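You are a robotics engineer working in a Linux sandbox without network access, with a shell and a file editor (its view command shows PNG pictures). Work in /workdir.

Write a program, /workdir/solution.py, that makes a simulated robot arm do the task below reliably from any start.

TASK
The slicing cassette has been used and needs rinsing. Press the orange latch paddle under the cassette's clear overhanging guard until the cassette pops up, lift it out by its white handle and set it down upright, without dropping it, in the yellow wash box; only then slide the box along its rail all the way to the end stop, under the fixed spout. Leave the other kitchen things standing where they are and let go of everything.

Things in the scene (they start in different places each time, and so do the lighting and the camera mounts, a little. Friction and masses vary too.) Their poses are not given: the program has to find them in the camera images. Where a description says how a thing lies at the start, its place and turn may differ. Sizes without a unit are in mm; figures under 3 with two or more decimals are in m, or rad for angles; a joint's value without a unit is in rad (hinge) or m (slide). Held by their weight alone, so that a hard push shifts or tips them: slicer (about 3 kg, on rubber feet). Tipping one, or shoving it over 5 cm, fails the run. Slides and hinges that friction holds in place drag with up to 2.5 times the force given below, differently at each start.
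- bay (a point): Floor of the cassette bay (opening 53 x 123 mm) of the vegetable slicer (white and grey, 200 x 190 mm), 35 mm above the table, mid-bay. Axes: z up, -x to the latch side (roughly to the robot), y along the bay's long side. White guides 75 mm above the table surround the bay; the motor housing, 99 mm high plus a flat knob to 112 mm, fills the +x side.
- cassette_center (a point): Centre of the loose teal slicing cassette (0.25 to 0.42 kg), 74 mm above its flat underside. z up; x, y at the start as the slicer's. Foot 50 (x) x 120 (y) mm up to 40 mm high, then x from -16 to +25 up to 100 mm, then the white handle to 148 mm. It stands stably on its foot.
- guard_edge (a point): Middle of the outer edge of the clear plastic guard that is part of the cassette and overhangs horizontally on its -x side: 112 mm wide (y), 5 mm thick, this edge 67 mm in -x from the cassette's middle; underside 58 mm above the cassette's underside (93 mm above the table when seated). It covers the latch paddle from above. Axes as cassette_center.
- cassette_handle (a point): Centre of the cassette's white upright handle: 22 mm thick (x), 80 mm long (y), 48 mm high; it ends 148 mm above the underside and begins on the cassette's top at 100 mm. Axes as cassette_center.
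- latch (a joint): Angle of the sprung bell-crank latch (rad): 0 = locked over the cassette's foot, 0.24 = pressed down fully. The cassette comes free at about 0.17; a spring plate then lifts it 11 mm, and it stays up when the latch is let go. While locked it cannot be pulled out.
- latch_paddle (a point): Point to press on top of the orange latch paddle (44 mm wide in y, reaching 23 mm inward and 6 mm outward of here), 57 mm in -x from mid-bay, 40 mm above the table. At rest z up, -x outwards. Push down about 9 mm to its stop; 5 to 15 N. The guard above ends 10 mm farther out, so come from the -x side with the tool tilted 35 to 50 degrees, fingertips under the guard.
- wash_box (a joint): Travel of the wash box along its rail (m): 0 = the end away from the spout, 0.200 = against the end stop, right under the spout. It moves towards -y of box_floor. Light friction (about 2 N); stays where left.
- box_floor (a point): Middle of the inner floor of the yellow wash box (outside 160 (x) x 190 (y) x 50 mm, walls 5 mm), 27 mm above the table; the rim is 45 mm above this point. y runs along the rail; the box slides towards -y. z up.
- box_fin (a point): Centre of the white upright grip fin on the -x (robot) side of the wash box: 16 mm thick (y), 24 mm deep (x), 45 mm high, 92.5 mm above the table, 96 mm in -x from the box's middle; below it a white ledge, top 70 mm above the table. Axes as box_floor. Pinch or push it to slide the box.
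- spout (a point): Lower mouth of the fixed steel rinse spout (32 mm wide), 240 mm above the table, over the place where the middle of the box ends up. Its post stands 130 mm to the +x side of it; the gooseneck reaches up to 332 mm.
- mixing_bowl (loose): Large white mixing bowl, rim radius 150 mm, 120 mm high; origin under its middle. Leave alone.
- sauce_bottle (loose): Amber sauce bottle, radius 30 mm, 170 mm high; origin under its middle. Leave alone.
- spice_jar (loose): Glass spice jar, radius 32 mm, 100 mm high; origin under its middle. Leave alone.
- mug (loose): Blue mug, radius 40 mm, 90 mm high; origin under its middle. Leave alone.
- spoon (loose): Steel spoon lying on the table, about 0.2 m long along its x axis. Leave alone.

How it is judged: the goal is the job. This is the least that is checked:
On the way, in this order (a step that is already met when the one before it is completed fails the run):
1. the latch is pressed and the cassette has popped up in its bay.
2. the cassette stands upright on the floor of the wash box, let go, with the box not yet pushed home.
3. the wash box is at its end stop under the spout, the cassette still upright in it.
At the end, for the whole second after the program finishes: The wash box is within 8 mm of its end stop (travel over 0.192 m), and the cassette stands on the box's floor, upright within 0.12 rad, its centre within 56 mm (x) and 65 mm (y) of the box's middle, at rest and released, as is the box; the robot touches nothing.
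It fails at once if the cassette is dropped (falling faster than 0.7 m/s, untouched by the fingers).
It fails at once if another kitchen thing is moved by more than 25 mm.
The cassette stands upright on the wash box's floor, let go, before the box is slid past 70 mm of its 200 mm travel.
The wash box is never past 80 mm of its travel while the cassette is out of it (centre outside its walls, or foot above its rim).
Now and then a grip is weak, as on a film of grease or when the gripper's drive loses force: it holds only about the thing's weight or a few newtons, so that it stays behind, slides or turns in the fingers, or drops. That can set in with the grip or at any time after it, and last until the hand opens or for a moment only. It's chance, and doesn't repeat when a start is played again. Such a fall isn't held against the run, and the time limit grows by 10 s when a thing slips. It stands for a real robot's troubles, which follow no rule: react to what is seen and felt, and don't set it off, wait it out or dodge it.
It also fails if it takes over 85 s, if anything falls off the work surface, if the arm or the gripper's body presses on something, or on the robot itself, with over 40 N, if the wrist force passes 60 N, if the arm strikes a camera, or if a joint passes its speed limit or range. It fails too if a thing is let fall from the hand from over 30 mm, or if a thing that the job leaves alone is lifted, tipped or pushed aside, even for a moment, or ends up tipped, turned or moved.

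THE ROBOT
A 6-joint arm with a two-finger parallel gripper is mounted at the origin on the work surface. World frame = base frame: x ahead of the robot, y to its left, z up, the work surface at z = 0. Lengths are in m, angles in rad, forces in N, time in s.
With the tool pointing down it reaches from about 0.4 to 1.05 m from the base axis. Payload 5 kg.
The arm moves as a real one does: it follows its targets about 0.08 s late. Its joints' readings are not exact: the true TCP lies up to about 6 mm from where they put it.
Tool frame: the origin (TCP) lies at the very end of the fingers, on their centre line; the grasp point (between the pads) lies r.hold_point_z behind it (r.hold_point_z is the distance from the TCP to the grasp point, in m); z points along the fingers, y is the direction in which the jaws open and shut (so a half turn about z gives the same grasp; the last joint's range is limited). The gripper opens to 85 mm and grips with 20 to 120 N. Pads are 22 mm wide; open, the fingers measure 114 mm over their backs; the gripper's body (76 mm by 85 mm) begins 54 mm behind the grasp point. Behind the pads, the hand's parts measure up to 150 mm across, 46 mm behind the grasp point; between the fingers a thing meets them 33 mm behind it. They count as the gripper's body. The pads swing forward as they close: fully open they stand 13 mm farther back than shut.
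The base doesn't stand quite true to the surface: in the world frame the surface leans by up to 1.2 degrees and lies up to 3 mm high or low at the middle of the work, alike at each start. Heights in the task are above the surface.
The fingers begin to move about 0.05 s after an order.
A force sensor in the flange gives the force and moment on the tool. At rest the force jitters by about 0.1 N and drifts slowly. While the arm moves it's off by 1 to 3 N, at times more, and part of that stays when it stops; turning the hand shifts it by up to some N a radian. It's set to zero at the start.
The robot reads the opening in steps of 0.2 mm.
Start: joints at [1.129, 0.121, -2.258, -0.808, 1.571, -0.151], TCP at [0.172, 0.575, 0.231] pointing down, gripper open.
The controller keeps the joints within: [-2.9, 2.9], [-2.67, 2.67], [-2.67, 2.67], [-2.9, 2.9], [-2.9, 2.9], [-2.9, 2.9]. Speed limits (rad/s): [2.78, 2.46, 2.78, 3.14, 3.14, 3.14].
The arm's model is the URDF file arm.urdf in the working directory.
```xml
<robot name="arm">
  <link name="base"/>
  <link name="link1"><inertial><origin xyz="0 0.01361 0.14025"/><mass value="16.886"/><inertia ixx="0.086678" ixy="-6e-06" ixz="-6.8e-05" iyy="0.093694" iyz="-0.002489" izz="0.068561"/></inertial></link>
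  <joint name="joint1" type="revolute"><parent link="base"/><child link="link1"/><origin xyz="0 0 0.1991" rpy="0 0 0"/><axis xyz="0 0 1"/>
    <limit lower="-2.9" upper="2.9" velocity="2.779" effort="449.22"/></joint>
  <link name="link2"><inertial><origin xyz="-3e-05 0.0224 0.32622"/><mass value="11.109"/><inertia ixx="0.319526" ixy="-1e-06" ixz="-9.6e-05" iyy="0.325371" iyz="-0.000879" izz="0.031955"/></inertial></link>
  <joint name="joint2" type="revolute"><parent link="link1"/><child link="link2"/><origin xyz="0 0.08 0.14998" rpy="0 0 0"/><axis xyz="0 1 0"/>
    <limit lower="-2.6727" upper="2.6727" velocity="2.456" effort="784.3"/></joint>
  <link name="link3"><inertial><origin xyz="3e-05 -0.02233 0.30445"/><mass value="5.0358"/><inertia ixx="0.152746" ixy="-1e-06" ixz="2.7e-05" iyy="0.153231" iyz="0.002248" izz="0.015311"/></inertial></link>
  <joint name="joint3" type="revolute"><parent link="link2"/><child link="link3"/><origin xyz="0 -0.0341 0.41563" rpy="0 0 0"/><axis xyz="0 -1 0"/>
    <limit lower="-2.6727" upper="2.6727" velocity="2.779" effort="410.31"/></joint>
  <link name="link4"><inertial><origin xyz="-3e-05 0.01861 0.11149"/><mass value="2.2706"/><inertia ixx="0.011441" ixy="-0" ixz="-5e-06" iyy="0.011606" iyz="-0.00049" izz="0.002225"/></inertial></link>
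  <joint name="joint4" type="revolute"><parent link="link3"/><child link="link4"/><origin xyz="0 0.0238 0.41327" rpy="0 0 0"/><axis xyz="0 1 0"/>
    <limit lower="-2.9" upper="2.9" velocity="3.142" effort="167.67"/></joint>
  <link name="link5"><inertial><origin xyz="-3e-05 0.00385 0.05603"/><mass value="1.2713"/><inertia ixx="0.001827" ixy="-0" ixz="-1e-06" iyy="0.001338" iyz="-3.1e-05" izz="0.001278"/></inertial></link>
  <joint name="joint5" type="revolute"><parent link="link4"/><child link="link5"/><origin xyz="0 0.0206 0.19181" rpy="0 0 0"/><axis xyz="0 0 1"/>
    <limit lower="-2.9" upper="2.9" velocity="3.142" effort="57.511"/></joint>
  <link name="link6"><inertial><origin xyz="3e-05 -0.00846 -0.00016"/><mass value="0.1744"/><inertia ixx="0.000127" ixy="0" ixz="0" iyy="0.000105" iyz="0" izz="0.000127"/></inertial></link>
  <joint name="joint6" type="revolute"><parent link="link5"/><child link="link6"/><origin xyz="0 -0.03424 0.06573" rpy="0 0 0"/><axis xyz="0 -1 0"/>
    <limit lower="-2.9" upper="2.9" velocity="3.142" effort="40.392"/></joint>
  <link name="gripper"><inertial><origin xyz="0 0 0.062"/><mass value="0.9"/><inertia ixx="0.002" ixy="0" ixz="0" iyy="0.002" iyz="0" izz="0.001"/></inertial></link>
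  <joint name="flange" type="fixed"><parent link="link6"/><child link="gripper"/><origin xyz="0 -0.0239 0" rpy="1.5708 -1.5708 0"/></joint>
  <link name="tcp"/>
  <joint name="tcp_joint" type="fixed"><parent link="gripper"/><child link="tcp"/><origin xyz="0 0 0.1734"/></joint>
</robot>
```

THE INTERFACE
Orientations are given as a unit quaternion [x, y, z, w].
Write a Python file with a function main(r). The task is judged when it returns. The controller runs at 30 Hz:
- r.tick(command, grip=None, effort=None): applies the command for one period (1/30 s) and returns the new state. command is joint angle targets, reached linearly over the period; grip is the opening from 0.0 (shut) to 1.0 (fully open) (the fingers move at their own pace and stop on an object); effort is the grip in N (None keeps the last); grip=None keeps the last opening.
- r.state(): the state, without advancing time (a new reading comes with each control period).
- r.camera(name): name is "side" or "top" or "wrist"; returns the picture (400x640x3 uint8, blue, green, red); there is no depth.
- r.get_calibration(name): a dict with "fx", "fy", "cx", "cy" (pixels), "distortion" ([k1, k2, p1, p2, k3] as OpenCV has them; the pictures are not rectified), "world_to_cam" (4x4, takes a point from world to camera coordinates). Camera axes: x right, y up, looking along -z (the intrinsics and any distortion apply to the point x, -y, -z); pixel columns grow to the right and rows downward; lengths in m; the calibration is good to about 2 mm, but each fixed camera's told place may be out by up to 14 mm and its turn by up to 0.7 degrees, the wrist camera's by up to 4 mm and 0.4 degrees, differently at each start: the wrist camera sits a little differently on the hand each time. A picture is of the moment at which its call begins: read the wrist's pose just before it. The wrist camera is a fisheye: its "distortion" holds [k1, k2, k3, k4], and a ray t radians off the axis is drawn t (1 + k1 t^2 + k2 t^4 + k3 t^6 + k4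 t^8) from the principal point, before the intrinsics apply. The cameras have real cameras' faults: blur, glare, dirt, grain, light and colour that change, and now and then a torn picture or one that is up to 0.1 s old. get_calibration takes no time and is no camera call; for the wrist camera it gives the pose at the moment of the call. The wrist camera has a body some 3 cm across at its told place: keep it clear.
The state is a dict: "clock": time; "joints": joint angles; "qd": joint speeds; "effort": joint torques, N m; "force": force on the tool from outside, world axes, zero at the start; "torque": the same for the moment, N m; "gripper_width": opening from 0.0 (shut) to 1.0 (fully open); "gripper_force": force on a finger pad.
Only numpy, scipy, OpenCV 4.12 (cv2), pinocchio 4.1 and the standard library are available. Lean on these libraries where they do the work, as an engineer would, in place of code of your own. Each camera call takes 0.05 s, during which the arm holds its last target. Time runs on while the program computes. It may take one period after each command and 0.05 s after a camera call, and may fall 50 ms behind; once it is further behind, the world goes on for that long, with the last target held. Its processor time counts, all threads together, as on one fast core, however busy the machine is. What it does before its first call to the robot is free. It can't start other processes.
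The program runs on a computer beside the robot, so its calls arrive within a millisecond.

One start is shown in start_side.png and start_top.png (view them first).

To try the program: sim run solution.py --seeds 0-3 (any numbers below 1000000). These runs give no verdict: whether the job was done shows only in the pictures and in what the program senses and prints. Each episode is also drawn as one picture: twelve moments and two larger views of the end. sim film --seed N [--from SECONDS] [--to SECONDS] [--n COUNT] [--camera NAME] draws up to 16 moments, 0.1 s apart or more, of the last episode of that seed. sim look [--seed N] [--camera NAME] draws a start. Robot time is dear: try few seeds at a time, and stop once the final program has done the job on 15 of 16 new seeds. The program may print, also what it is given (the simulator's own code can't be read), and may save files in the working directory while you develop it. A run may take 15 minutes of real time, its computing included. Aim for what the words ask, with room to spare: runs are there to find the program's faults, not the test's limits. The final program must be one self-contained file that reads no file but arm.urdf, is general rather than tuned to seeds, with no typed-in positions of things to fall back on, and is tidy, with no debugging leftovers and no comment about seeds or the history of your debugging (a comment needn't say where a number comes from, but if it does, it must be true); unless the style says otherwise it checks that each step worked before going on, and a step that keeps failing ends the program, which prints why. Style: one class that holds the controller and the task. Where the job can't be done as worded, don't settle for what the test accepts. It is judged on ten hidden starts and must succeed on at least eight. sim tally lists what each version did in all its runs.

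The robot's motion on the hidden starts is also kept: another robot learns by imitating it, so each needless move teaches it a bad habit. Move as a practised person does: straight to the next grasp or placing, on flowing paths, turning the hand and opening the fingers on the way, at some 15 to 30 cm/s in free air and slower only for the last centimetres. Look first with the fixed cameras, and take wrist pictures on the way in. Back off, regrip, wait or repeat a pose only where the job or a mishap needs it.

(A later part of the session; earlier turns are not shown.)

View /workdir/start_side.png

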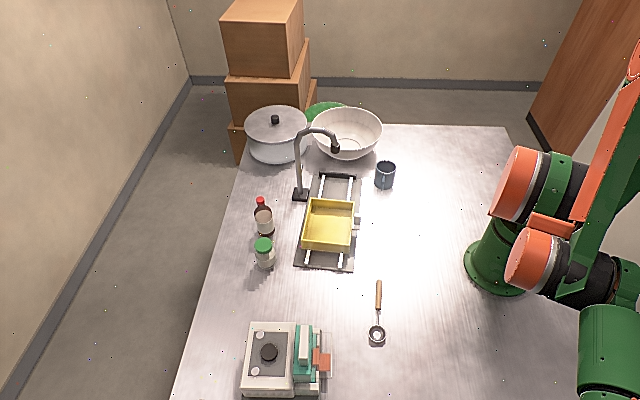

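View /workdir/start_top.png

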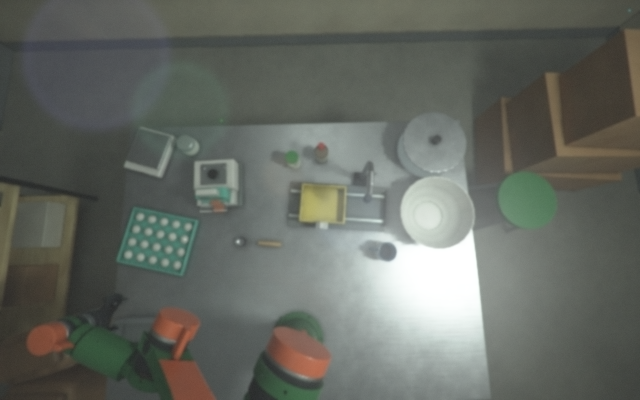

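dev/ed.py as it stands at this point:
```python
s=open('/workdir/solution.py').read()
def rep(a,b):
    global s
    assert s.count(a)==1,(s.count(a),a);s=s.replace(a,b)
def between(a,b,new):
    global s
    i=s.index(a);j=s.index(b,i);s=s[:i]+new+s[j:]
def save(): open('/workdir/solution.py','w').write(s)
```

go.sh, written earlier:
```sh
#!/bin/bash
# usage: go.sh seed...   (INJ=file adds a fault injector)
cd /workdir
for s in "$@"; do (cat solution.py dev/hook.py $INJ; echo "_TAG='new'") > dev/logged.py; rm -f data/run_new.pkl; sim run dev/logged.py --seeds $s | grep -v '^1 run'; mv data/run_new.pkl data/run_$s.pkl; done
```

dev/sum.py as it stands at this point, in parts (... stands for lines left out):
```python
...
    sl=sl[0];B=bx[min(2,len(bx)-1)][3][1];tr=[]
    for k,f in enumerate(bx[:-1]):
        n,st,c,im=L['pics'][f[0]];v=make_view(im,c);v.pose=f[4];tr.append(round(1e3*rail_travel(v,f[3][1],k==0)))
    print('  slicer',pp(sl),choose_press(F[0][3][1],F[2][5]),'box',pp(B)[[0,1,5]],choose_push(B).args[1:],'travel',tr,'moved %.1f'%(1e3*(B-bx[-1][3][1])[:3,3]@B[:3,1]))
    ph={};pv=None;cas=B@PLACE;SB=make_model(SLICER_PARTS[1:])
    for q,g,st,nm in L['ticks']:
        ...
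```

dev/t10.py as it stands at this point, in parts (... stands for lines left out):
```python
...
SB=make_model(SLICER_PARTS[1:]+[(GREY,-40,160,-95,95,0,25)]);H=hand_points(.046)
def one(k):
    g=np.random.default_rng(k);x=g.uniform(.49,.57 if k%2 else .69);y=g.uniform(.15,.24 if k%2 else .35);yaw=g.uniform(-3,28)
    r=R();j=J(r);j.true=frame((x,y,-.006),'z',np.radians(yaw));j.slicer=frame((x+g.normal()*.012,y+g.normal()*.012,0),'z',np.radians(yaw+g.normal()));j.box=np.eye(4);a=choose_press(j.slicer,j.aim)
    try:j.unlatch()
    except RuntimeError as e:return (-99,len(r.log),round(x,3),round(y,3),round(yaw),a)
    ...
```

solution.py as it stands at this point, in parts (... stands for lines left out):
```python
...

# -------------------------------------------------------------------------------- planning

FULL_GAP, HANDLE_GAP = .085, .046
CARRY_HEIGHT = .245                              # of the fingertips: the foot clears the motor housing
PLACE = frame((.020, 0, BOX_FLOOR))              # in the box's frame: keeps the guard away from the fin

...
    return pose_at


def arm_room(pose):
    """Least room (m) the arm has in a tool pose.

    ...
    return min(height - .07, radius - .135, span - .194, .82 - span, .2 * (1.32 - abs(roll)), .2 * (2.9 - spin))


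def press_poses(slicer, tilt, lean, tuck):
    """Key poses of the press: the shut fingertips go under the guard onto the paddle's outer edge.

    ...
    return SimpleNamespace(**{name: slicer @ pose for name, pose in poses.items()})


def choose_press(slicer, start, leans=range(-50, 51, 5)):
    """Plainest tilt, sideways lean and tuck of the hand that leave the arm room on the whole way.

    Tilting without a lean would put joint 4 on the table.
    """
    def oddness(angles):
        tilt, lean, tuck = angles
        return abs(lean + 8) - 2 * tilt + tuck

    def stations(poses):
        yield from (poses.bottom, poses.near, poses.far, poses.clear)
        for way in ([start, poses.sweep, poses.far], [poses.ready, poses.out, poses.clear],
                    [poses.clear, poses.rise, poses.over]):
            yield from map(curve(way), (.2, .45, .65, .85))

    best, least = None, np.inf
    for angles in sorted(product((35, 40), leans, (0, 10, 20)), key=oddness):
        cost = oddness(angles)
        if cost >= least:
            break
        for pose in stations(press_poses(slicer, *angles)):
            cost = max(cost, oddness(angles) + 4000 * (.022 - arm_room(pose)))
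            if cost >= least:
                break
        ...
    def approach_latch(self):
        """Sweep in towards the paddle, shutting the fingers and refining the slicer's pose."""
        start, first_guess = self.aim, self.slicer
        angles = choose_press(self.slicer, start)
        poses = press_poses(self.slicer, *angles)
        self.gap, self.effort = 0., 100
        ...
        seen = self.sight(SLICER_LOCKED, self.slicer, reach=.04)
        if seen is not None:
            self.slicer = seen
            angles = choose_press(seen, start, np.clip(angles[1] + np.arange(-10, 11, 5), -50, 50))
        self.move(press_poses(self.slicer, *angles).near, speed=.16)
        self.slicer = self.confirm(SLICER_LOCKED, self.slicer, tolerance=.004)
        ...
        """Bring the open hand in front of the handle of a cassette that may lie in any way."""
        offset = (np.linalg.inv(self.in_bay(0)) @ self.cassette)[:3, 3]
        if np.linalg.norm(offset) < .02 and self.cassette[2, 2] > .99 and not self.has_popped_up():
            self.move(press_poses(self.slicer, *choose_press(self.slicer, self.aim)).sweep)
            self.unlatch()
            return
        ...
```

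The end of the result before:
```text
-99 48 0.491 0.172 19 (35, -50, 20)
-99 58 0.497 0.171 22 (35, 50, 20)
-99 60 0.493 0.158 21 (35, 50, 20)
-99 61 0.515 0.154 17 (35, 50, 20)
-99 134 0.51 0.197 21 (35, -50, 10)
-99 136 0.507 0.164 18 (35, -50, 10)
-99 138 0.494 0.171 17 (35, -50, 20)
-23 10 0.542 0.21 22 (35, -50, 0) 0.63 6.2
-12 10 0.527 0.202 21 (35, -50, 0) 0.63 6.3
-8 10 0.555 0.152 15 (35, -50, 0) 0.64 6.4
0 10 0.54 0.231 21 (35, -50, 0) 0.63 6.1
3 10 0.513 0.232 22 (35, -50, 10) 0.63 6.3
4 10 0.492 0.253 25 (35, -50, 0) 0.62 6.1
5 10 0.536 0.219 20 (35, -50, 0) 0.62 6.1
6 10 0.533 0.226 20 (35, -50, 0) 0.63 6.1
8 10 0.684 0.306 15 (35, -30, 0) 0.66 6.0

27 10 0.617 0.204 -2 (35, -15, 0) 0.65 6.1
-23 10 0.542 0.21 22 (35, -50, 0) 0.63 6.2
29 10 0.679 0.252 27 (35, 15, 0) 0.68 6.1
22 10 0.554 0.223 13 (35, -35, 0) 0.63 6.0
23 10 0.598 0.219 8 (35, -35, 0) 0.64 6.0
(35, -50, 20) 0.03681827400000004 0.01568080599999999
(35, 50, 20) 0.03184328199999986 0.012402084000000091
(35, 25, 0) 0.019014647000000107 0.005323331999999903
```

```bash
cd /workdir/dev; python3 - <<'E'
from ed import *
rep("def choose_press(slicer, start, leans=range(-50, 51, 5)):","def choose_press(slicer, start, leans=range(-55, 56, 5), doubt=.015):")
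rep("    Tilting without a lean would put joint 4 on the table.\n","    Tilting without a lean would put joint 4 on the table. The slicer may be out by doubt.\n")
rep("return abs(lean + 8) - 2 * tilt + tuck","return abs(lean + 8) + tuck + {30: 70, 35: 10, 40: 0}[tilt] + 30 * (abs(lean) > 50)")
rep("        yield from (poses.bottom, poses.near, poses.far, poses.clear)\n","        yield from (shifted(poses.bottom, (0, y, 0)) for y in (-doubt, doubt))\n        yield from (poses.near, poses.far, poses.clear)\n")
rep("product((35, 40), leans, (0, 10, 20))","product((30, 35, 40), leans, (0, 10, 20, 30))")
rep("np.clip(angles[1] + np.arange(-10, 11, 5), -50, 50))","np.clip(angles[1] + np.arange(-10, 11, 5), -55, 55), 0.)")
save()
E
cd ..; OMP_NUM_THREADS=1 python3 dev/t10.py; dev/go.sh 101 134 124; python3 dev/sum.py 101 134 124
```

```text
-99 70 0.491 0.172 19 (35, 55, 30)
10 6 0.507 0.164 18 (35, 55, 30) 0.44 6.5
13 10 0.596 0.167 28 (35, 5, 20) 0.37 6.8
13 14 0.563 0.235 27 (40, 35, 10) 0.37 6.6
14 6 0.515 0.154 17 (40, 55, 20) 0.45 6.5
14 10 0.529 0.178 15 (35, -50, 10) 0.82 6.5
15 10 0.513 0.203 18 (35, -50, 10) 0.62 6.6
15 14 0.566 0.231 18 (40, 45, 10) 0.35 6.8
16 7 0.493 0.158 21 (40, 55, 20) 0.47 6.2
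16 10 0.512 0.195 24 (35, 50, 30) 0.46 6.3
16 10 0.684 0.306 15 (35, -35, 0) 0.66 6.0
16 14 0.566 0.216 22 (40, 45, 10) 0.38 6.6
17 6 0.492 0.253 25 (35, 55, 10) 0.41 6.2
17 6 0.527 0.202 21 (35, -55, 0) 0.62 6.3
17 7 0.497 0.171 22 (35, 55, 20) 0.46 6.1
18 6 0.494 0.171 17 (35, -55, 20) 0.74 7.1

28 6 0.54 0.231 21 (35, -55, 0) 0.64 6.1
18 6 0.51 0.197 21 (35, 55, 20) 0.44 6.2
10 6 0.507 0.164 18 (35, 55, 30) 0.44 6.5
14 6 0.515 0.154 17 (40, 55, 20) 0.45 6.5
18 6 0.513 0.232 22 (35, -55, 0) 0.62 6.1
seed 101: ran (16.7 s)
  peaks (forces smoothed over 0.04 s; joint_speed as a share of its limit): {'wrist_N': 19.24, 'joint_speed': 0.6}
  printed:
    Done: the cassette stands in the wash box, under the spout.
seed 101 drawn, picture: /workdir/pics/film_42_101.png
seed 134: ran (15.87 s)
  peaks (forces smoothed over 0.04 s; joint_speed as a share of its limit): {'wrist_N': 24.01, 'joint_speed': 0.59}
  printed:
    Done: the cassette stands in the wash box, under the spout.
seed 134 drawn, picture: /workdir/pics/film_43_134.png
seed 124: ran (16.17 s)
  peaks (forces smoothed over 0.04 s; joint_speed as a share of its limit): {'wrist_N': 19.94, 'joint_speed': 0.57}
  printed:
    Done: the cassette stands in the wash box, under the spout.
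seed 124 drawn, picture: /workdir/pics/film_44_124.png
== seed 101 pics 12
  L81 B85 F55 L76 L87 L86 S59 L46 P72 P75 C61 C68 C56 C46 B76 C65 C69 C68 C73 B67 B100
  slicer [552.2 163.3  -7.   -0.5  -0.4  17. ] (35, 50, 20) box [ 525.5 -183.8    2.1] ((-0.097, 0.008, 0.115), 20) travel [23, 22, 23] moved 176.3
  F/room/clear calibrate_wrist 0/160/- unlatch 23/22/6 lift 5/121/- carry 6/111/- set_down 10/118/- slide 16/33/6
== seed 134 pics 12
  L83 B79 F51 L70 L72 L83 S76 L43 P69 P74 C65 C68 C69 C69 B83 C70 C78 C75 C70 B92 B59
  slicer [541.4 186.2  -7.1  -0.1  -0.1  21.9] (35, 50, 10) box [586.3 -80.2  -2.8] ((-0.097, 0.008, 0.115), 0) travel [3, 3, 1] moved 200.7
  F/room/clear calibrate_wrist 0/160/- unlatch 22/23/11 lift 8/118/- carry 7/121/- set_down 26/153/- slide 19/32/7
== seed 124 pics 12
  L76 B72 F53 L82 L85 L87 S67 L40 P63 P65 C57 C55 C59 C33 B63 C68 C72 C71 C18 B74 B95
  slicer [565.3 328.7  -5.9  -0.1  -0.4  20.9] (35, -40, 0) box [ 529.1 -113.2   -5.1] ((0, 0.095, 0.072), 0) travel [50, 52, 49] moved 151.0
  F/room/clear calibrate_wrist 0/160/- unlatch 22/24/8 lift 7/193/- carry 8/122/- set_down 32/101/- slide 17/82/8
```

```bash
cd /workdir/dev; python3 - <<'E'
from ed import *
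between("def arm_room","def press_poses",'''def arm_room(pose, obstacle=None):
    """Least room (m) the arm has in a tool pose.

    That is of joint 4's housing to the table and the column, of the elbow to being folded or
    straight, of the wrist joints to their limits (at 0.2 m a radian), and of the wrist to a point.
    """
    wrist, pointing = backed_off(pose, WRIST_TO_TCP)[:3, 3], pose[:3, 2]
    reach = np.sqrt(max(wrist[0] ** 2 + wrist[1] ** 2 - SIDE_OFFSET ** 2, 0))
    heading = np.arctan2(wrist[1], wrist[0]) - np.arctan2(SIDE_OFFSET, reach)
    outward = np.array([np.cos(heading), np.sin(heading), 0])
    pitch = np.arctan2(pointing @ outward, -pointing[2])
    link = np.cos(pitch) * outward + np.sin(pitch) * UP
    radius, height = reach - WRIST_LINK * np.cos(pitch), wrist[2] - WRIST_LINK * np.sin(pitch)
    span = np.hypot(radius, height - SHOULDER_HEIGHT)
    roll = np.arcsin(np.clip(pointing[1] * outward[0] - pointing[0] * outward[1], -1, 1))
    spin = np.arccos(np.clip(link @ pose[:3, 0], -1, 1))
    room = min(height - .07, radius - .135, span - .194, .82 - span, .2 * (1.32 - abs(roll)), .2 * (2.9 - spin))
    if obstacle is not None:
        spine = wrist + np.r_[np.outer((-.08, -.04, 0, .04, .08), pointing), np.outer((-.06, -.12, -.18), link)]
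        room = min(room, np.linalg.norm(spine - obstacle, axis=1).min() - .05)
    return room


''')
rep("FULL_GAP, HANDLE_GAP = .085, .046\n","SHOULDER_HEIGHT, SIDE_OFFSET, WRIST_LINK, WRIST_TO_TCP = .349, .0903, .2575, .2315\nFULL_GAP, HANDLE_GAP = .085, .046\n")
rep("def choose_press(slicer, start, leans","def choose_press(slicer, box, start, leans")
rep("    best, least = None, np.inf\n","    fin_top = apply(box, (-.096, 0, .115))\n    best, least = None, np.inf\n")
rep("(.022 - arm_room(pose))","(.022 - arm_room(pose, fin_top))")
rep("choose_press(self.slicer, start)","choose_press(self.slicer, self.box, start)")
rep("            angles = choose_press(seen, start, np.clip(angles[1] + np.arange(-10, 11, 5), -55, 55), 0.)","            leans = np.clip(angles[1] + np.arange(-10, 11, 5), -55, 55)\n            angles = choose_press(seen, self.box, start, leans, doubt=0.)")
rep("choose_press(self.slicer, self.aim)","choose_press(self.slicer, self.box, self.aim)")
save()
E
cd ..; sed -i 's/choose_press(F\[0\]\[3\]\[1\],/choose_press(F[0][3][1],F[1][3][1],/' dev/sum.py; sed -i 's/j.box=np.eye(4)/j.box=frame((g.uniform(.51,.66),min(y-.25,g.uniform(-.19,.03)),0))/' dev/t10.py; OMP_NUM_THREADS=1 python3 dev/t10.py | head -8; sed -n '1,135p;555,1200p' solution.py | head -c 29000
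```

```bash
cd /workdir; sed -n '/def set_down/,$p' solution.py; awk 'length>120' solution.py; wc -l solution.py
```

```text
"""Rinse job: unlatch the slicer's cassette, stand it in the wash box, slide the box under the spout.

Things are modelled as sets of coloured cuboids. They are found by matching these models to the
fixed cameras' pictures, and refined on the way in by fitting their edges in wrist pictures.
"""
from collections import deque
from functools import partial
from itertools import pairwise, product
from operator import itemgetter
from types import SimpleNamespace

import cv2
import numpy as np
import pinocchio as pin
from scipy.interpolate import make_interp_spline
from scipy.spatial.transform import Rotation
from scipy.special import comb

cv2.setNumThreads(1)

# ---------------------------------------------------------------------------------- shapes

TABLE, WHITE, GREY, BLACK, TEAL, ORANGE, YELLOW, RED, GREEN = range(9)
# Look of each material: brightness, red against green, yellow against blue (see make_view).
LOOKS = np.array([[0, 0, 0], [.15, 0, .02], [-.06, 0, 0], [-.3, 0, 0], [.02, -.38, -.12],
                  [.02, .33, .34], [.02, .07, .55], [0, .6, .3], [0, -.5, .2]], np.float32)


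def make_model(parts, spacing=.004):
    """Cuboids (material, x0, x1, y0, y1, z0, z1 in mm), with sample points along their edges."""
    parts = np.array(parts, float)
    low, high = parts[:, 1::2] / 1000, parts[:, 2::2] / 1000
    points, directions = [], []
    for corner, size in zip(low, high - low) if spacing else ():
        for axis in range(3):
            count = int(min(size[axis] / spacing, size[axis] / spacing / 3 + 4))
            for side in ((0, 0), (0, 1), (1, 0), (1, 1)):
                for k in range(count):
                    points.append(corner + size * np.roll([(k + .5) / count, *side], axis))
                    directions.append(np.eye(3)[axis])
    return SimpleNamespace(low=low, high=high, material=parts[:, 0].astype(int),
                           points=np.array(points), directions=np.array(directions))


def raised(parts, height):
    return [(*part[:5], part[5] + 1000 * height, part[6] + 1000 * height) for part in parts]


# The cassette's origin is the middle of its underside; the slicer's is on the table below
# mid-bay, and the wash box's on the table below its middle.
CASSETTE_PARTS = [
    (TEAL, -25, 25, -60, 60, 0, 40),          # foot
    (TEAL, -16, 25, -60, 60, 40, 100),        # body
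    (WHITE, -10.5, 10.5, -39.5, 39.5, 101.5, 147.5),  # handle, less its rounded edges
    (GREY, -16.8, -15, -45, 45, 75, 91),      # blade
    (WHITE, -67, -64, -56, 56, 63, 67)]       # strip on the guard's edge
SLICER_PARTS = [
    (ORANGE, -63, -30, -22, 22, 36, 40),      # paddle
    (ORANGE, -34, -27, -20, 20, 40, 82),      # latch upright
    (ORANGE, -27, -18, -20, 20, 76, 82),      # latch hook
    (WHITE, -34, 27, 61.5, 77, 25, 75),       # guides
    (WHITE, -34, 27, -77, -61.5, 25, 75),
    (WHITE, -34, -26.5, 32, 61.5, 25, 71),
    (WHITE, -34, -26.5, -61.5, -32, 25, 71),
    (WHITE, 27, 152, -84, 84, 25, 98),        # motor housing
    (GREY, 48, 138, -55, 55, 98, 100),        # top panel
    (BLACK, 74, 108, -17, 17, 100, 112)]      # knob
BOX_PARTS = [
    (YELLOW, -80, 80, -95, 95, 22, 27),       # floor
    (YELLOW, -80, -75, -95, 95, 22, 72),      # walls
    (YELLOW, 75, 80, -95, 95, 22, 72),
    (YELLOW, -80, 80, -95, -90, 22, 72),
    (YELLOW, -80, 80, 90, 95, 22, 72),
    (WHITE, -108, -84, -8, 8, 70, 115),       # fin
    (WHITE, -108, -80, -25, 25, 60, 70)]      # ledge
BAY_FLOOR, POP_UP, BOX_FLOOR, TRAVEL = .035, .011, .027, .200
RAIL_END, RAIL_STOP = .110, -.310             # y of the bars' visible ends, with the box at travel 0

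CASSETTE = make_model(CASSETTE_PARTS)
SLICER = make_model(SLICER_PARTS)
SLICER_LOCKED = make_model(SLICER_PARTS + raised(CASSETTE_PARTS, BAY_FLOOR))
SLICER_POPPED = make_model(SLICER_PARTS + raised(CASSETTE_PARTS, BAY_FLOOR + POP_UP))
BOX = make_model(BOX_PARTS)
# In the tool frame: the pads of the fully open hand.
OPEN_PADS = make_model([(BLACK, -10.5, 10.5, 42.5, 50, -36, -14.5),
                        (BLACK, -10.5, 10.5, -50, -42.5, -36, -14.5)], spacing=.0012)

# What the hand must keep clear of when it picks up a fallen cassette.
CASSETTE_BULK = make_model(CASSETTE_PARTS + [(WHITE, -67, -16, -56, 56, 58, 63)])
SLICER_BULK = make_model(SLICER_PARTS + [(GREY, -40, 160, -95, 95, 0, 25)])
RAIL = make_model([(GREY, -97, 97, -120, 320, 0, 22),         # origin on the table below the spout
                   (GREY, -20, 20, -20, 20, 236, 320),        # spout
                   (GREY, 0, 140, -15, 15, 280, 336),         # gooseneck
                   (GREY, 113, 147, -17, 17, 0, 300)])        # post
BOTTLE = make_model([(GREY, -26, 26, -26, 26, 0, 125), (WHITE, -27, 27, -27, 27, 30, 90),
                     (RED, -13, 13, -13, 13, 135, 170)])
JAR = make_model([(WHITE, -28, 28, -28, 28, 0, 82), (GREEN, -29, 29, -29, 29, 82, 100)])
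# Ways in which the cassette can lie: on its foot, an end, its back or the guard, or propped on a rim.
RESTING = [("x", 0), ("x", 90), ("x", -90), ("y", 90), ("y", -54), ("y", -125), ("x", 30), ("x", -30), ("y", 45)]


def hand_parts(gap):
    """Cuboids of the fingers, their links, the gripper's body and the wrist, in the tool frame."""
    half = 500 * gap
    tip = -13 * (half / 42.5) ** 2.5
    finger = [(11, half, half + 7.5, tip - 38, tip), (8, half, half + 14.5, tip - 40, tip - 12),
              (19.5, half, half + 27, tip - 60, tip - 42), (17, 0, 66 + half / 5, -105, -62)]
    return [(BLACK, -x, x, *sorted((side * y0, side * y1)), z0, z1)
            for x, y0, y1, z0, z1 in finger for side in (1, -1)] + [(BLACK, -40, 40, -43, 43, -300, -92)]


def hand_outline(gap):
    """Cuboids that cover what the hand hides from the wrist camera."""
    return make_model(hand_parts(gap) + [(BLACK, -300, 20, -72, 72, -140, -48)], spacing=None)


def hand_points(gap):
    """Points on the hand and the wrist camera."""
    return make_model(hand_parts(gap) + [(BLACK, 60, 96, -16, 20, -161, -125)], spacing=.007).points


SHUT_HAND = hand_points(0.)


# -------------------------------------------------------------------------------- geometry

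AXES = dict(zip("xyz", np.eye(3)))
UP = AXES["z"]


def frame(position=(0, 0, 0), axes="z", angles=0.):
    """Homogeneous pose from a position and successive turns about its own axes."""
    pose = np.eye(4)
    for axis, angle in zip(axes, np.atleast_1d(angles)):
        pose[:3, :3] = pose[:3, :3] @ pin.exp3(angle * AXES[axis.lower()])
    afterwards = box @ hand((0, 0, .28), spin=90)
    points = {gap: hand_points(gap) for gap in (HANDLE_GAP, FULL_GAP)}
    places = (PLACE, frame((0, 0, BOX_FLOOR), "z", np.pi), frame((.005, .02, BOX_FLOOR), "z", np.pi / 2),
              frame((.005, .01, BOX_FLOOR), "z", -np.pi / 2))
    options = []
    for gap, angle, flip in product(points, range(-75, 76, 15), (0, 180)):
        grasp = handle_grasp(gap, angle, flip)
        slant = np.degrees(np.arccos(np.clip(-(cassette @ grasp.tool)[2, 2], -1, 1)))
        if slant < 75:
            cost = np.hypot(slant, angle) + 50 * (gap == FULL_GAP) + flip / 90
            options += [(cost + 5 * rank ** 1.5, grasp, place) for rank, place in enumerate(places)]
    for _, grasp, place in sorted(options, key=lambda option: option[0]):
        take, put = cassette @ grasp.tool, box @ place @ grasp.tool
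        over_take, over_put = (shifted(pose, (0, 0, CARRY_HEIGHT - pose[2, 3])) for pose in (take, put))
        close = [backed_off(pose, back) for pose in (take, put) for back in (0, .03, .06)]
        ways = [curve(ends)(u) for ends in ((start, close[2]), (over_take, over_put), (over_put, afterwards))
                for u in np.linspace(0, 1, 8)]
        hand_at = [apply(pose, points[grasp.gap]) for pose in close + ways[1:16]]
        if (all(arm_room(pose) > .012 for pose in close + ways)
                and hand_at[0][:, 2].min() > box[2, 3] + .004
                and clearance(hand_at[0], [(CASSETTE_BULK, cassette)]) > .002
                and all(clearance(at, fixtures) > .003 and clearance(at, bystanders) > .02 for at in hand_at)):
            return grasp, place
    return None


# ------------------------------------------------------------------------------------- job

STEP = 1 / 60                                    # set-point interval: 2 to a tick, 3 to a picture
FAST, TURN_RATE = .28, 1.5                       # m/s and rad/s of the tool in free air
JOINT_RANGE = np.array([2.9, 2.67, 2.67, 2.9, 2.9, 2.9]) - .01
JOINT_SPEED = .5 * np.array([2.78, 2.46, 2.78, 3.14, 3.14, 3.14])
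# Weights of the set-points' moving average, joint by joint. The second term feeds acceleration
# forward, against the sway of the three heavy joints.
WINDOW = np.hanning(30) / np.hanning(30).sum()
SMOOTHING = WINDOW[:, None] + np.outer(np.diff(np.pad(WINDOW, 1), 2) / STEP ** 2, [.002, .0042, .0017, 0, 0, 0])

# How far a pose may be out before a fit: x, y, z and the turns about them.
ON_TABLE = (.03, .03, .002, .005, .005, .3)
NEARBY = (.02, .02, .008, .008, .008, .1)
LOOSE = (.02, .02, .02, .1, .1, .1)
SLIDING = (.0003, .0006, .02, .02, .002, .003)
FIRM = (.0003, .0003, .0003, .002, .002, .003)


class RinseJob:
    """The arm's controller and the steps of the task."""

    def __init__(self, robot):
        self.robot = robot
        self.arm = pin.buildModelFromUrdf("arm.urdf")
        self.arm_data = self.arm.createData()
        self.tcp = self.arm.getFrameId("tcp")
        self.state = robot.state()
        self.gap, self.effort = FULL_GAP, 60
        self.mount_error = np.zeros(3)
        self.slicer = self.box = self.cassette = None    # poses in the world
        self.held = None                                 # the cassette's pose in the hand
        self.travel = None                               # of the box along its rail
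        self.overview = None                             # the fixed camera's picture of the start
        self.grasp, self.place = handle_grasp(), PLACE
        self.halt()

    # ---- motion: set-points pass through a moving average, so one move flows into the next

    def forward(self, joints):
        pin.framesForwardKinematics(self.arm, self.arm_data, np.asarray(joints))
        return self.arm_data.oMf[self.tcp].homogeneous

    def inverse(self, pose, joints):
        for _ in range(4):
            error = difference(self.forward(joints), pose)
            jacobian = pin.computeFrameJacobian(self.arm, self.arm_data, joints, self.tcp, pin.LOCAL_WORLD_ALIGNED)
            joints = joints + np.linalg.solve(jacobian.T @ jacobian + 1e-5 * np.eye(6), jacobian.T @ error)
        return joints

    @property
    def pose(self):
        return self.forward(self.state["joints"])

    @property
    def aim(self):
        return self.forward(self.set_points[-1])

    @property
    def width(self):
        return FULL_GAP * self.state["gripper_width"]

    def halt(self):
        """Stop a slow move at once."""
        self.set_points = deque([np.array(self.state["joints"])] * len(SMOOTHING), len(SMOOTHING))
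        self.due = 2

    def turn_back(self):
        """End a fast move softly, by aiming at where the arm is now."""
        self.step(np.array(self.state["joints"]))

    def step(self, joints=None):
        """Add a set-point (by default the last again), and command the arm when a tick is due."""
        self.set_points.append(self.set_points[-1] if joints is None else joints)
        self.due -= 1
        if self.due == 0:
            self.due = 2
            self.command(self.set_points)

    def command(self, set_points):
        self.state = self.robot.tick((SMOOTHING * set_points).sum(0), self.gap / FULL_GAP, self.effort)

    def move(self, *poses, speed=FAST, until=None):
        """Curve past the first poses to the last without stopping there; True if until cut it short."""
        path = curve([self.aim, *poses])
        knots, steps = [self.set_points[-1]], [0.]
        for before, pose in pairwise(map(path, np.linspace(0, 1, 25))):
            knots.append(self.inverse(pose, knots[-1]))
            change, turn = difference(before, pose), np.abs(knots[-1] - knots[-2])
            if (np.abs(knots[-1]) > JOINT_RANGE).any() or turn.max() > .7:
                raise RuntimeError("the next move would leave the arm's reach")
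            time = max(np.linalg.norm(change[:3]) / speed, np.linalg.norm(change[3:]) / TURN_RATE,
                       (turn / JOINT_SPEED).max(), 1e-9)
            steps.append(steps[-1] + time / STEP)
        moments = np.linspace(0, steps[-1], max(round(steps[-1]), 1) + 1)[1:]
        for joints in make_interp_spline(steps, knots, k=1)(moments):
            self.step(joints)
            if until and until():
                return True
        return False

    def coast(self, time=.5, until=None):
        """Let the arm run on towards its aim; True if until cut it short."""
        for _ in range(round(time / STEP)):
            self.step()
            if until and until():
                return True
        return False

    def feels(self, direction, force):
        """Test for a push along direction that has grown by force from now."""
        before = np.array(self.state["force"])
        return lambda: (self.state["force"] - before) @ direction > force

    def advance(self, legs, until):
        """Move through (pose, speed) legs and halt as soon as until holds; tells whether it did."""
        met = any(self.move(pose, speed=speed, until=until) for pose, speed in legs) or self.coast(until=until)
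        if met:
            self.halt()
        return met

    def grip(self, effort):
        """Shut the fingers until they stop."""
        self.gap, self.effort = 0., effort
        self.coast(.15)
        for _ in range(20):
            before = self.width
            self.coast(.067)
            if before - self.width < .0005:
                return

    def release(self, gap):
        self.gap = gap
        free = min(self.width + .006, gap - .002)
        if not self.coast(1., until=lambda: self.width > free):
            raise RuntimeError("the fingers do not open")

    # ---- looking

    def view(self, name):
< truncated lines 302-317 >
...elf.mount_error)
        view.hand = [(hand_outline(self.width), view.tool)]
        return view

    def calibrate_wrist(self):
        """Measure how far the wrist camera is from its told place, from where it sees the open pads."""
        for _ in range(3):
            view = self.wrist_view()
            share, seen = fit(view, OPEN_PADS, view.tool, [.004] * 3 + [1e-5] * 3, reaches=(14, 8, 4, 2))
            error = (np.linalg.inv(view.tool) @ seen)[:3, 3]
            if share > .3 and np.linalg.norm(error) < .008:
                self.mount_error = error
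                return

    def survey(self):
        """Find the slicer and the wash box with the fixed cameras."""
        def find(view, model, colours, height):
            score, pose = best_of(match(view, model, frame((*spot[:2], 0), "z", yaw), .06)
                                  for spot in colour_spots(view, colours, height, len(colours) + 1)
                                  for yaw in np.radians([-36, -18, 0, 18, 36]))
            share, pose = fit(view, model, pose, ON_TABLE, reaches=(6, 4, 3, 2))
            return pose if score > .5 and share > .3 else None

        for name in ("side", "top") * 3:
            view = self.view(name)
            self.slicer = find(view, SLICER_LOCKED, (TEAL, ORANGE), .1)
            self.box = find(view, BOX, (YELLOW,), .04)
            if self.slicer is not None and self.box is not None:
                self.travel = rail_travel(view, self.box, stop_in_sight=True)
                self.overview = view
                return
        raise RuntimeError("the fixed cameras do not show the slicer and the wash box")

    def sight(self, model, pose, occluders=(), reach=0.):
        """Pose of a thing on the table from a new wrist picture, or None if the picture doesn't fit."""
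        view = self.wrist_view()
        if reach:
            pose = match(view, model, pose, reach)[1]
        share, seen = fit(view, model, pose, NEARBY, view.hand + list(occluders), (12, 6, 3, 2))
        return seen if share > .4 else None

    def confirm(self, model, pose, occluders=(), tolerance=.0025):
        """Look until two sightings in a row agree, since a picture can be stale or torn."""
        for attempt in range(8):
            seen = self.sight(model, pose, occluders, reach=.025 * (attempt > 1))
            if seen is not None:
                if np.linalg.norm(seen[:3, 3] - pose[:3, 3]) < tolerance:
                    return seen
                pose = seen
            self.coast(.15)
        raise RuntimeError("the wrist pictures do not agree on where the next thing is")

    def check_box(self):
        """Refine the box's pose from above; in any but the plain grasp the cassette would hide it."""
        if self.grasp.plain:
            self.box = self.confirm(BOX, self.box, [(CASSETTE, self.pose @ self.held)], tolerance=.012)

    def in_bay(self, rise=POP_UP):
        return self.slicer @ frame((0, 0, BAY_FLOOR + rise))

    def has_popped_up(self):
        """Whether the raised cassette fits the wrist picture better than the locked one."""
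        for _ in range(5):
            view = self.wrist_view()
            hidden = view.hand + [(CASSETTE, self.in_bay(POP_UP / 2))]
            slicer = fit(view, SLICER, self.slicer, NEARBY, hidden, (12, 6, 3))[1]
            locked, popped = (fit(view, model, slicer, NEARBY, view.hand, (4, 2))[0]
                              for model in (SLICER_LOCKED, SLICER_POPPED))
            if max(locked, popped) > .42 and abs(popped - locked) > .08:
                return popped > locked
            self.coast(.15)
        raise RuntimeError("cannot see whether the cassette has popped up")

    def lost(self):
        return self.width < self.grasp.width - .005

    def has_slipped(self):
        """Note where the cassette now is in the hand, and tell whether it has clearly moved there."""
        view = self.wrist_view()
        expected = view.tool @ self.held
        firm = fit(view, CASSETTE, expected, FIRM, view.hand, (5, 3, 2))[0]
        if firm > .75:
            return False
        share, seen = best_of(fit(view, CASSETTE, shifted(expected, (0, 0, -drop)), SLIDING, view.hand)
                              for drop in (.008, .02, .032))
        moved = (seen - expected)[:3, 3]
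        if share < max(firm + .12, .42) or moved[2] > .002:
            return False
        self.held = np.linalg.inv(view.tool) @ seen
        return np.linalg.norm(moved) > .007

    # ---- steps

    def approach_latch(self):
        """Sweep in towards the paddle, shutting the fingers and refining the slicer's pose."""
        start, first_guess = self.aim, self.slicer
        angles = choose_press(self.slicer, self.box, start)
        poses = press_poses(self.slicer, *angles)
        self.gap, self.effort = 0., 100
        self.move(poses.sweep, poses.far)
        seen = self.sight(SLICER_LOCKED, self.slicer, reach=.04)
        if seen is not None:
            self.slicer = seen
            leans = np.clip(angles[1] + np.arange(-10, 11, 5), -55, 55)
            angles = choose_press(seen, self.box, start, leans, doubt=0.)
        self.move(press_poses(self.slicer, *angles).near, speed=.16)
        self.slicer = self.confirm(SLICER_LOCKED, self.slicer, tolerance=.004)
        # The fixed camera's error is much the same for the box as for the slicer.
        self.box = shifted(self.box, (self.slicer - first_guess)[:3, 3])
        return angles

    def unlatch(self):
        """Press the paddle, then swing up over the handle of the popped-up cassette."""
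        angles = self.approach_latch()
        for attempt in range(3):
            self.move(press_poses(self.slicer, *angles).ready, speed=.10)
            self.slicer = self.confirm(SLICER_LOCKED, self.slicer)
            poses = press_poses(self.slicer, *angles)
            self.advance([(poses.touch, .05), (shifted(poses.bottom, (0, 0, -.003 * attempt)), .022)],
                         self.feels(self.slicer[:3, 2], 17 + 5 * attempt))
            self.move(poses.touch, poses.ready, speed=.10)
            self.move(poses.out, poses.clear, speed=.22)
            if self.has_popped_up():
                break
            self.move(poses.out, poses.near, speed=.16)
        else:
            raise RuntimeError("the cassette does not pop up when the latch is pressed")
        self.grasp, self.place = handle_grasp(), PLACE
        self.gap = self.grasp.gap
        take = self.in_bay() @ self.grasp.tool
        self.move(poses.rise, poses.over, backed_off(take, .05))
        self.move(backed_off(take, .03), speed=.13)
        self.slicer = self.confirm(SLICER_POPPED, self.slicer, tolerance=.004)
        self.cassette = self.in_bay()

    def take_handle(self):
        """Close in on the handle and grip it; tells whether it is between the pads."""
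        take = self.cassette @ self.grasp.tool
        blocked = self.feels(-take[:3, 2], 15)
        if self.move(take, speed=.11 if self.grasp.plain else .03, until=blocked) or self.coast(.3, blocked):
            self.halt()
            return False
        # An upright cassette is held lightly, so that it gives if it meets something.
        self.grip(25 if self.cassette[2, 2] > .98 else 90)
        self.held = np.linalg.inv(self.grasp.tool)
        return abs(self.width - self.grasp.width) < .005

    def lift(self):
        """Lift the cassette straight up; if it slides in the fingers, stand it back and grip again."""
        for _ in range(3):
            if not self.take_handle():
                return False
            rise = max(CARRY_HEIGHT - .03 - (self.aim - self.box)[2, 3], .06)
            up = self.slicer[:3, 2]
            top = shifted(self.aim, rise * up)
            if self.move(shifted(self.aim, .05 * up), speed=.12, until=self.feels(-up, 25)):
                self.halt()
                return False
            # Only one that stood upright is put back; one that lay shifts a little as it comes free.
            if not (self.has_slipped() and self.cassette[2, 2] > .98):
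                return not self.move(top, speed=.2, until=self.lost)
            self.turn_back()
            self.coast()
            self.has_slipped()
            if self.lost() or not self.lower(self.cassette, overshoot=.002):
                return False
            self.release(self.grasp.gap)
        return False

    def carry(self):
        """Carry the cassette to above the box, bowing away from the things behind it; False if it is lost."""
        across, along = self.box[:3, 0], self.box[:3, 1]
        for _ in range(3):
            put = self.box @ self.place @ np.linalg.inv(self.held)
            top, over = shifted(self.aim, (0, 0, .03)), shifted(put, (0, 0, .105))
            way = (over - top)[:3, 3]
            ahead = (way @ along) * along
            bow = shifted(top, min(way @ across, 0) * across + .12 * ahead)
            bumped = self.feels(unit(UP - unit(way)), 14)

            def trouble():
                return self.lost() or bumped()

            if not (self.move(top, bow, shifted(over, -.12 * ahead), until=trouble)
                    or self.move(over, shifted(put, (0, 0, .07)), speed=.2, until=trouble)):
                self.check_box()
                return not self.lost()
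            if self.lost() or not self.rise_clear():
                return False
        raise RuntimeError("the cassette keeps bumping into something on the way to the box")

    def rise_clear(self):
        """After an unexpected touch: go up, and see how the cassette hangs now; False if it is lost."""
        self.halt()
        self.move(shifted(self.aim, (0, 0, .03)), speed=.15)
        self.coast()
        self.has_slipped()
        return not self.lost()

    def lower(self, goal, overshoot):
        """Lower the cassette to goal, creeping at the end until it is felt to land; False if it is lost."""
        def above(height):
            return shifted(goal @ np.linalg.inv(self.held), (0, 0, height))

        landed = self.feels(UP, 5.5)

        def done():
            return landed() or self.lost()

        if (self.aim - above(.025))[2, 3] > 0 and not self.move(above(.025), speed=.14, until=done):
            self.has_slipped()
        creep = .0055 if self.grasp.plain else .015
        legs = [(above(creep + .008), .1), (above(creep), .04), (above(-overshoot), .01)]
        self.advance([leg for leg in legs if leg[0][2, 3] < self.aim[2, 3]], done)
        return not self.lost()

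    def stands_in_box(self):
        """Whether the cassette is upright on the box's floor and leaves the hand room to push."""
        local = np.linalg.inv(self.box) @ self.cassette
        pusher = apply(choose_push(self.box)(0), SHUT_HAND)
        return (local[2, 2] > np.cos(.08) and (np.abs(local[:3, 3] - (0, 0, BOX_FLOOR)) < (.052, .06, .012)).all()
                and clearance(pusher, [(CASSETTE_BULK, self.cassette)]) > .005)

    def set_down(self):
        """Stand the cassette on the box's floor and let go."""
        for _ in range(3):
            # Expect the floor no lower than the table under the slicer suggests.
            sunk = max((self.slicer - self.box)[:3, 3] @ self.slicer[:3, 2], 0)
            if not self.lower(shifted(self.box @ self.place, sunk * UP), overshoot=.007 + sunk):
                return False
            self.cassette = self.pose @ self.held
            if not self.stands_in_box():
                self.has_slipped()
                self.cassette = self.pose @ self.held
            if self.stands_in_box():
                self.release(self.grasp.gap)
                return True
            if not self.rise_clear():
                return False
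            self.check_box()
        raise RuntimeError("the cassette does not go down to the floor of the box")

    def withdraw(self):
        """Back the open hand out and up, and come to rest pointing down above where it was."""
        out = backed_off(self.aim, .05)
        place = self.aim[:3, 3]
        place[:2] *= max(1, .5 / np.linalg.norm(place[:2]))
        self.move(out, speed=.15)
        self.move(shifted(out, (0, 0, max(.26 - out[2, 3], 0))), hand((*place[:2], .28), spin=90))
        self.coast()

    def find_again(self):
        """After losing the cassette: open the hand, rise, and look for it from above."""
        near = self.pose[:3, 3]
        self.gap = self.grasp.gap
        self.turn_back()
        self.withdraw()
        self.gap = FULL_GAP
        resting = [frame(angles=yaw) @ frame(axes=axis, angles=np.radians(angle))
                   for axis, angle in RESTING for yaw in np.radians(range(0, 360, 20))]
        tumbled = [frame(axes="xyz", angles=angles) for angles in Rotation.random(500, 0).as_euler("xyz")]
        for orientations, enough in ((resting, .62), (resting + tumbled, .52), (resting + tumbled, .4)):
            view = self.wrist_view()
            score, self.cassette = find_cassette(view, near, orientations, view.hand + [(SLICER, self.slicer)])
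            if score > enough:
                self.notice_box_shift(view)
                return
            # Bring the likeliest place out from behind the hand.
            target = near - (0, .08, 0) if self.cassette is None else apply(self.cassette, (0, 0, .06))
            target[:2] *= max(1, .5 / np.linalg.norm(target[:2]))
            self.move(hand((target[0], max(target[1] - .02, self.box[1, 3] - .05), .28), spin=90))
            self.coast()
        raise RuntimeError("the cassette slipped from the hand and cannot be found")

    def notice_box_shift(self, view):
        """The falling cassette may have knocked the box along its rail."""
        hidden = view.hand + [(CASSETTE, self.cassette)]
        share, seen = best_of(fit(view, BOX, self.box @ frame((0, y, 0)), NEARBY, hidden) for y in (0, -.015, -.03))
        if share > .65:
            self.travel = max(self.travel - (seen - self.box)[:3, 3] @ seen[:3, 1], 0)
            self.box = seen

    def approach_again(self):
        """Bring the open hand in front of the handle of a cassette that may lie in any way."""
        off
multiprocessing.pool.RemoteTraceback: 
"""
Traceback (most recent call last):
  File "/workdir/dev/t10.py", line 17, in one
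    r=R();j=J(r);j.true=frame((x,y,-.006),'z',np.radians(yaw));j.slicer=frame((x+g.normal()*.012,y+g.normal()*.012,0),'z',np.radians(yaw+g.normal()));j.box=frame((g.uniform(.51,.66),min(y-.25,g.uniform(-.19,.03)),0));a=choose_press(j.slicer,j.aim)
                                                                                                                                                                                                                           ~~~~~~~~~~~~^^^^^^^^^^^^^^^^
TypeError: choose_press() missing 1 required positional argument: 'start'
"""

The above exception was the direct cause of the following exception:

Traceback (most recent call last):
  File "/workdir/dev/t10.py", line 24, in <module>
    o=Pool(4).map(one,range(240))
TypeError: choose_press() missing 1 required positional argument: 'start'
```

```text
    def set_down(self):
        """Stand the cassette on the box's floor and let go."""
        for _ in range(3):
            # Expect the floor no lower than the table under the slicer suggests.
            sunk = max((self.slicer - self.box)[:3, 3] @ self.slicer[:3, 2], 0)
            if not self.lower(shifted(self.box @ self.place, sunk * UP), overshoot=.007 + sunk):
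                return False
            self.cassette = self.pose @ self.held
            if not self.stands_in_box():
                self.has_slipped()
                self.cassette = self.pose @ self.held
            if self.stands_in_box():
                self.release(self.grasp.gap)
                return True
            if not self.rise_clear():
                return False
            self.check_box()
        raise RuntimeError("the cassette does not go down to the floor of the box")

    def withdraw(self):
        """Back the open hand out and up, and come to rest pointing down above where it was."""
        out = backed_off(self.aim, .05)
        place = self.aim[:3, 3]
        place[:2] *= max(1, .5 / np.linalg.norm(place[:2]))
        self.move(out, speed=.15)
        self.move(shifted(out, (0, 0, max(.26 - out[2, 3], 0))), hand((*place[:2], .28), spin=90))
        self.coast()

    def find_again(self):
        """After losing the cassette: open the hand, rise, and look for it from above."""
        near = self.pose[:3, 3]
        self.gap = self.grasp.gap
        self.turn_back()
        self.withdraw()
        self.gap = FULL_GAP
        resting = [frame(angles=yaw) @ frame(axes=axis, angles=np.radians(angle))
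                   for axis, angle in RESTING for yaw in np.radians(range(0, 360, 20))]
        tumbled = [frame(axes="xyz", angles=angles) for angles in Rotation.random(500, 0).as_euler("xyz")]
        for orientations, enough in ((resting, .62), (resting + tumbled, .52), (resting + tumbled, .4)):
            view = self.wrist_view()
            score, self.cassette = find_cassette(view, near, orientations, view.hand + [(SLICER, self.slicer)])
            if score > enough:
                self.notice_box_shift(view)
                return
            # Bring the likeliest place out from behind the hand.
            target = near - (0, .08, 0) if self.cassette is None else apply(self.cassette, (0, 0, .06))
            target[:2] *= max(1, .5 / np.linalg.norm(target[:2]))
            self.move(hand((target[0], max(target[1] - .02, self.box[1, 3] - .05), .28), spin=90))
            self.coast()
        raise RuntimeError("the cassette slipped from the hand and cannot be found")

    def notice_box_shift(self, view):
        """The falling cassette may have knocked the box along its rail."""
        hidden = view.hand + [(CASSETTE, self.cassette)]
        share, seen = best_of(fit(view, BOX, self.box @ frame((0, y, 0)), NEARBY, hidden) for y in (0, -.015, -.03))
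        if share > .65:
            self.travel = max(self.travel - (seen - self.box)[:3, 3] @ seen[:3, 1], 0)
            self.box = seen

    def approach_again(self):
        """Bring the open hand in front of the handle of a cassette that may lie in any way."""
        offset = (np.linalg.inv(self.in_bay(0)) @ self.cassette)[:3, 3]
        if np.linalg.norm(offset) < .02 and self.cassette[2, 2] > .99 and not self.has_popped_up():
            self.move(press_poses(self.slicer, *choose_press(self.slicer, self.box, self.aim)).sweep)
            self.unlatch()
            return
        bystanders = find_bystanders(self.overview, self.slicer)
        rail = self.box @ frame((0, self.travel - TRAVEL, 0))
        fixtures = [(SLICER_BULK, self.slicer), (BOX, self.box), (RAIL, rail)]
        choice = choose_regrasp(self.aim, self.cassette, self.box, fixtures, bystanders)
        if choice is None:
            raise RuntimeError("the cassette lies where the hand cannot take its handle")
        self.grasp, self.place = choice
        self.gap = self.grasp.gap
        before = backed_off(self.cassette @ self.grasp.tool, .055)
        self.move(shifted(before, (0, 0, max(self.aim[2, 3] - before[2, 3], .02))), before, speed=.2)
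        self.coast()
        view = self.wrist_view()
        share, seen = fit(view, CASSETTE, self.cassette, LOOSE, view.hand + [(SLICER, self.slicer)], (12, 6, 3, 2))
        if share > .45:
            self.cassette = seen

    def transfer(self):
        """Move the cassette from the bay into the box, taking it up again wherever it slips."""
        for _ in range(4):
            if self.lift() and self.carry() and self.set_down():
                if not self.grasp.plain:
                    self.withdraw()
                return
            print("The cassette is not in the hand; looking for it.")
            self.find_again()
            if self.stands_in_box():
                return
            self.approach_again()
        raise RuntimeError("the cassette keeps slipping from the hand")

    def slide(self):
        """Push the box by its fin until the end stop is felt, and draw the hand away."""
        view = self.wrist_view()
        share, seen = fit(view, BOX, self.box, NEARBY, view.hand + [(CASSETTE, self.cassette)], (16, 8, 4, 2))
        if share > .6:
            # The closer look decides, unless the fixed camera saw the stop much nearer.
            travel = rail_travel(view, seen, stop_in_sight=False)
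            self.box, self.travel = seen, travel if travel > self.travel - .012 else self.travel
        else:
            self.box = self.confirm(BOX, self.box, [(CASSETTE, self.cassette)])
        pushing = choose_push(self.box)
        left, along = TRAVEL - self.travel, self.box[:3, 1]

        self.gap = HANDLE_GAP
        self.move(shifted(self.aim, (0, 0, max(.187 - (self.aim - self.box)[2, 3], 0))), speed=.2)
        top = shifted(self.aim, (0, 0, .035))
        self.move(top, pushing(-.02, (top - pushing(0))[2, 3] - .01), pushing(-.022, .045))
        self.gap, self.effort = 0., 100
        self.move(pushing(-.022), pushing(-.004), speed=.13)
        self.move(pushing(.008), speed=.08)
        self.move(pushing(.08), speed=.17)
        legs = [(pushing(left - .022), .17), (pushing(left - .006), .06), (pushing(TRAVEL + .012), .011)]
        for _ in range(3):
            stopped = self.advance([leg for leg in legs if (self.aim - leg[0])[:3, 3] @ along > 0],
                                   self.feels(along, 6))
            pushed = left + (pushing(left) - self.pose)[:3, 3] @ along
            if stopped and pushed > left - .006:
                break
        else:
            raise RuntimeError("the box does not reach its end stop")
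        self.move(shifted(self.aim, .02 * along), shifted(self.aim, .025 * along + (0, 0, .04)), speed=.15)
        self.coast()
        self.box, self.cassette = (shifted(pose, -pushed * along) for pose in (self.box, self.cassette))
        seen = self.confirm(BOX, self.box, [(CASSETTE, self.cassette)], tolerance=.006)
        if (seen - self.box)[:3, 3] @ along > .008:
            raise RuntimeError("the box has not followed the hand to the end stop")

    def run(self):
        try:
            self.survey()
            self.calibrate_wrist()
            self.unlatch()
            self.transfer()
            self.slide()
            print("Done: the cassette stands in the wash box, under the spout.")
        except RuntimeError as reason:
            print(f"Stopped: {reason}.")
            self.coast()


def main(r):
    RinseJob(r).run()
1106 solution.py
```

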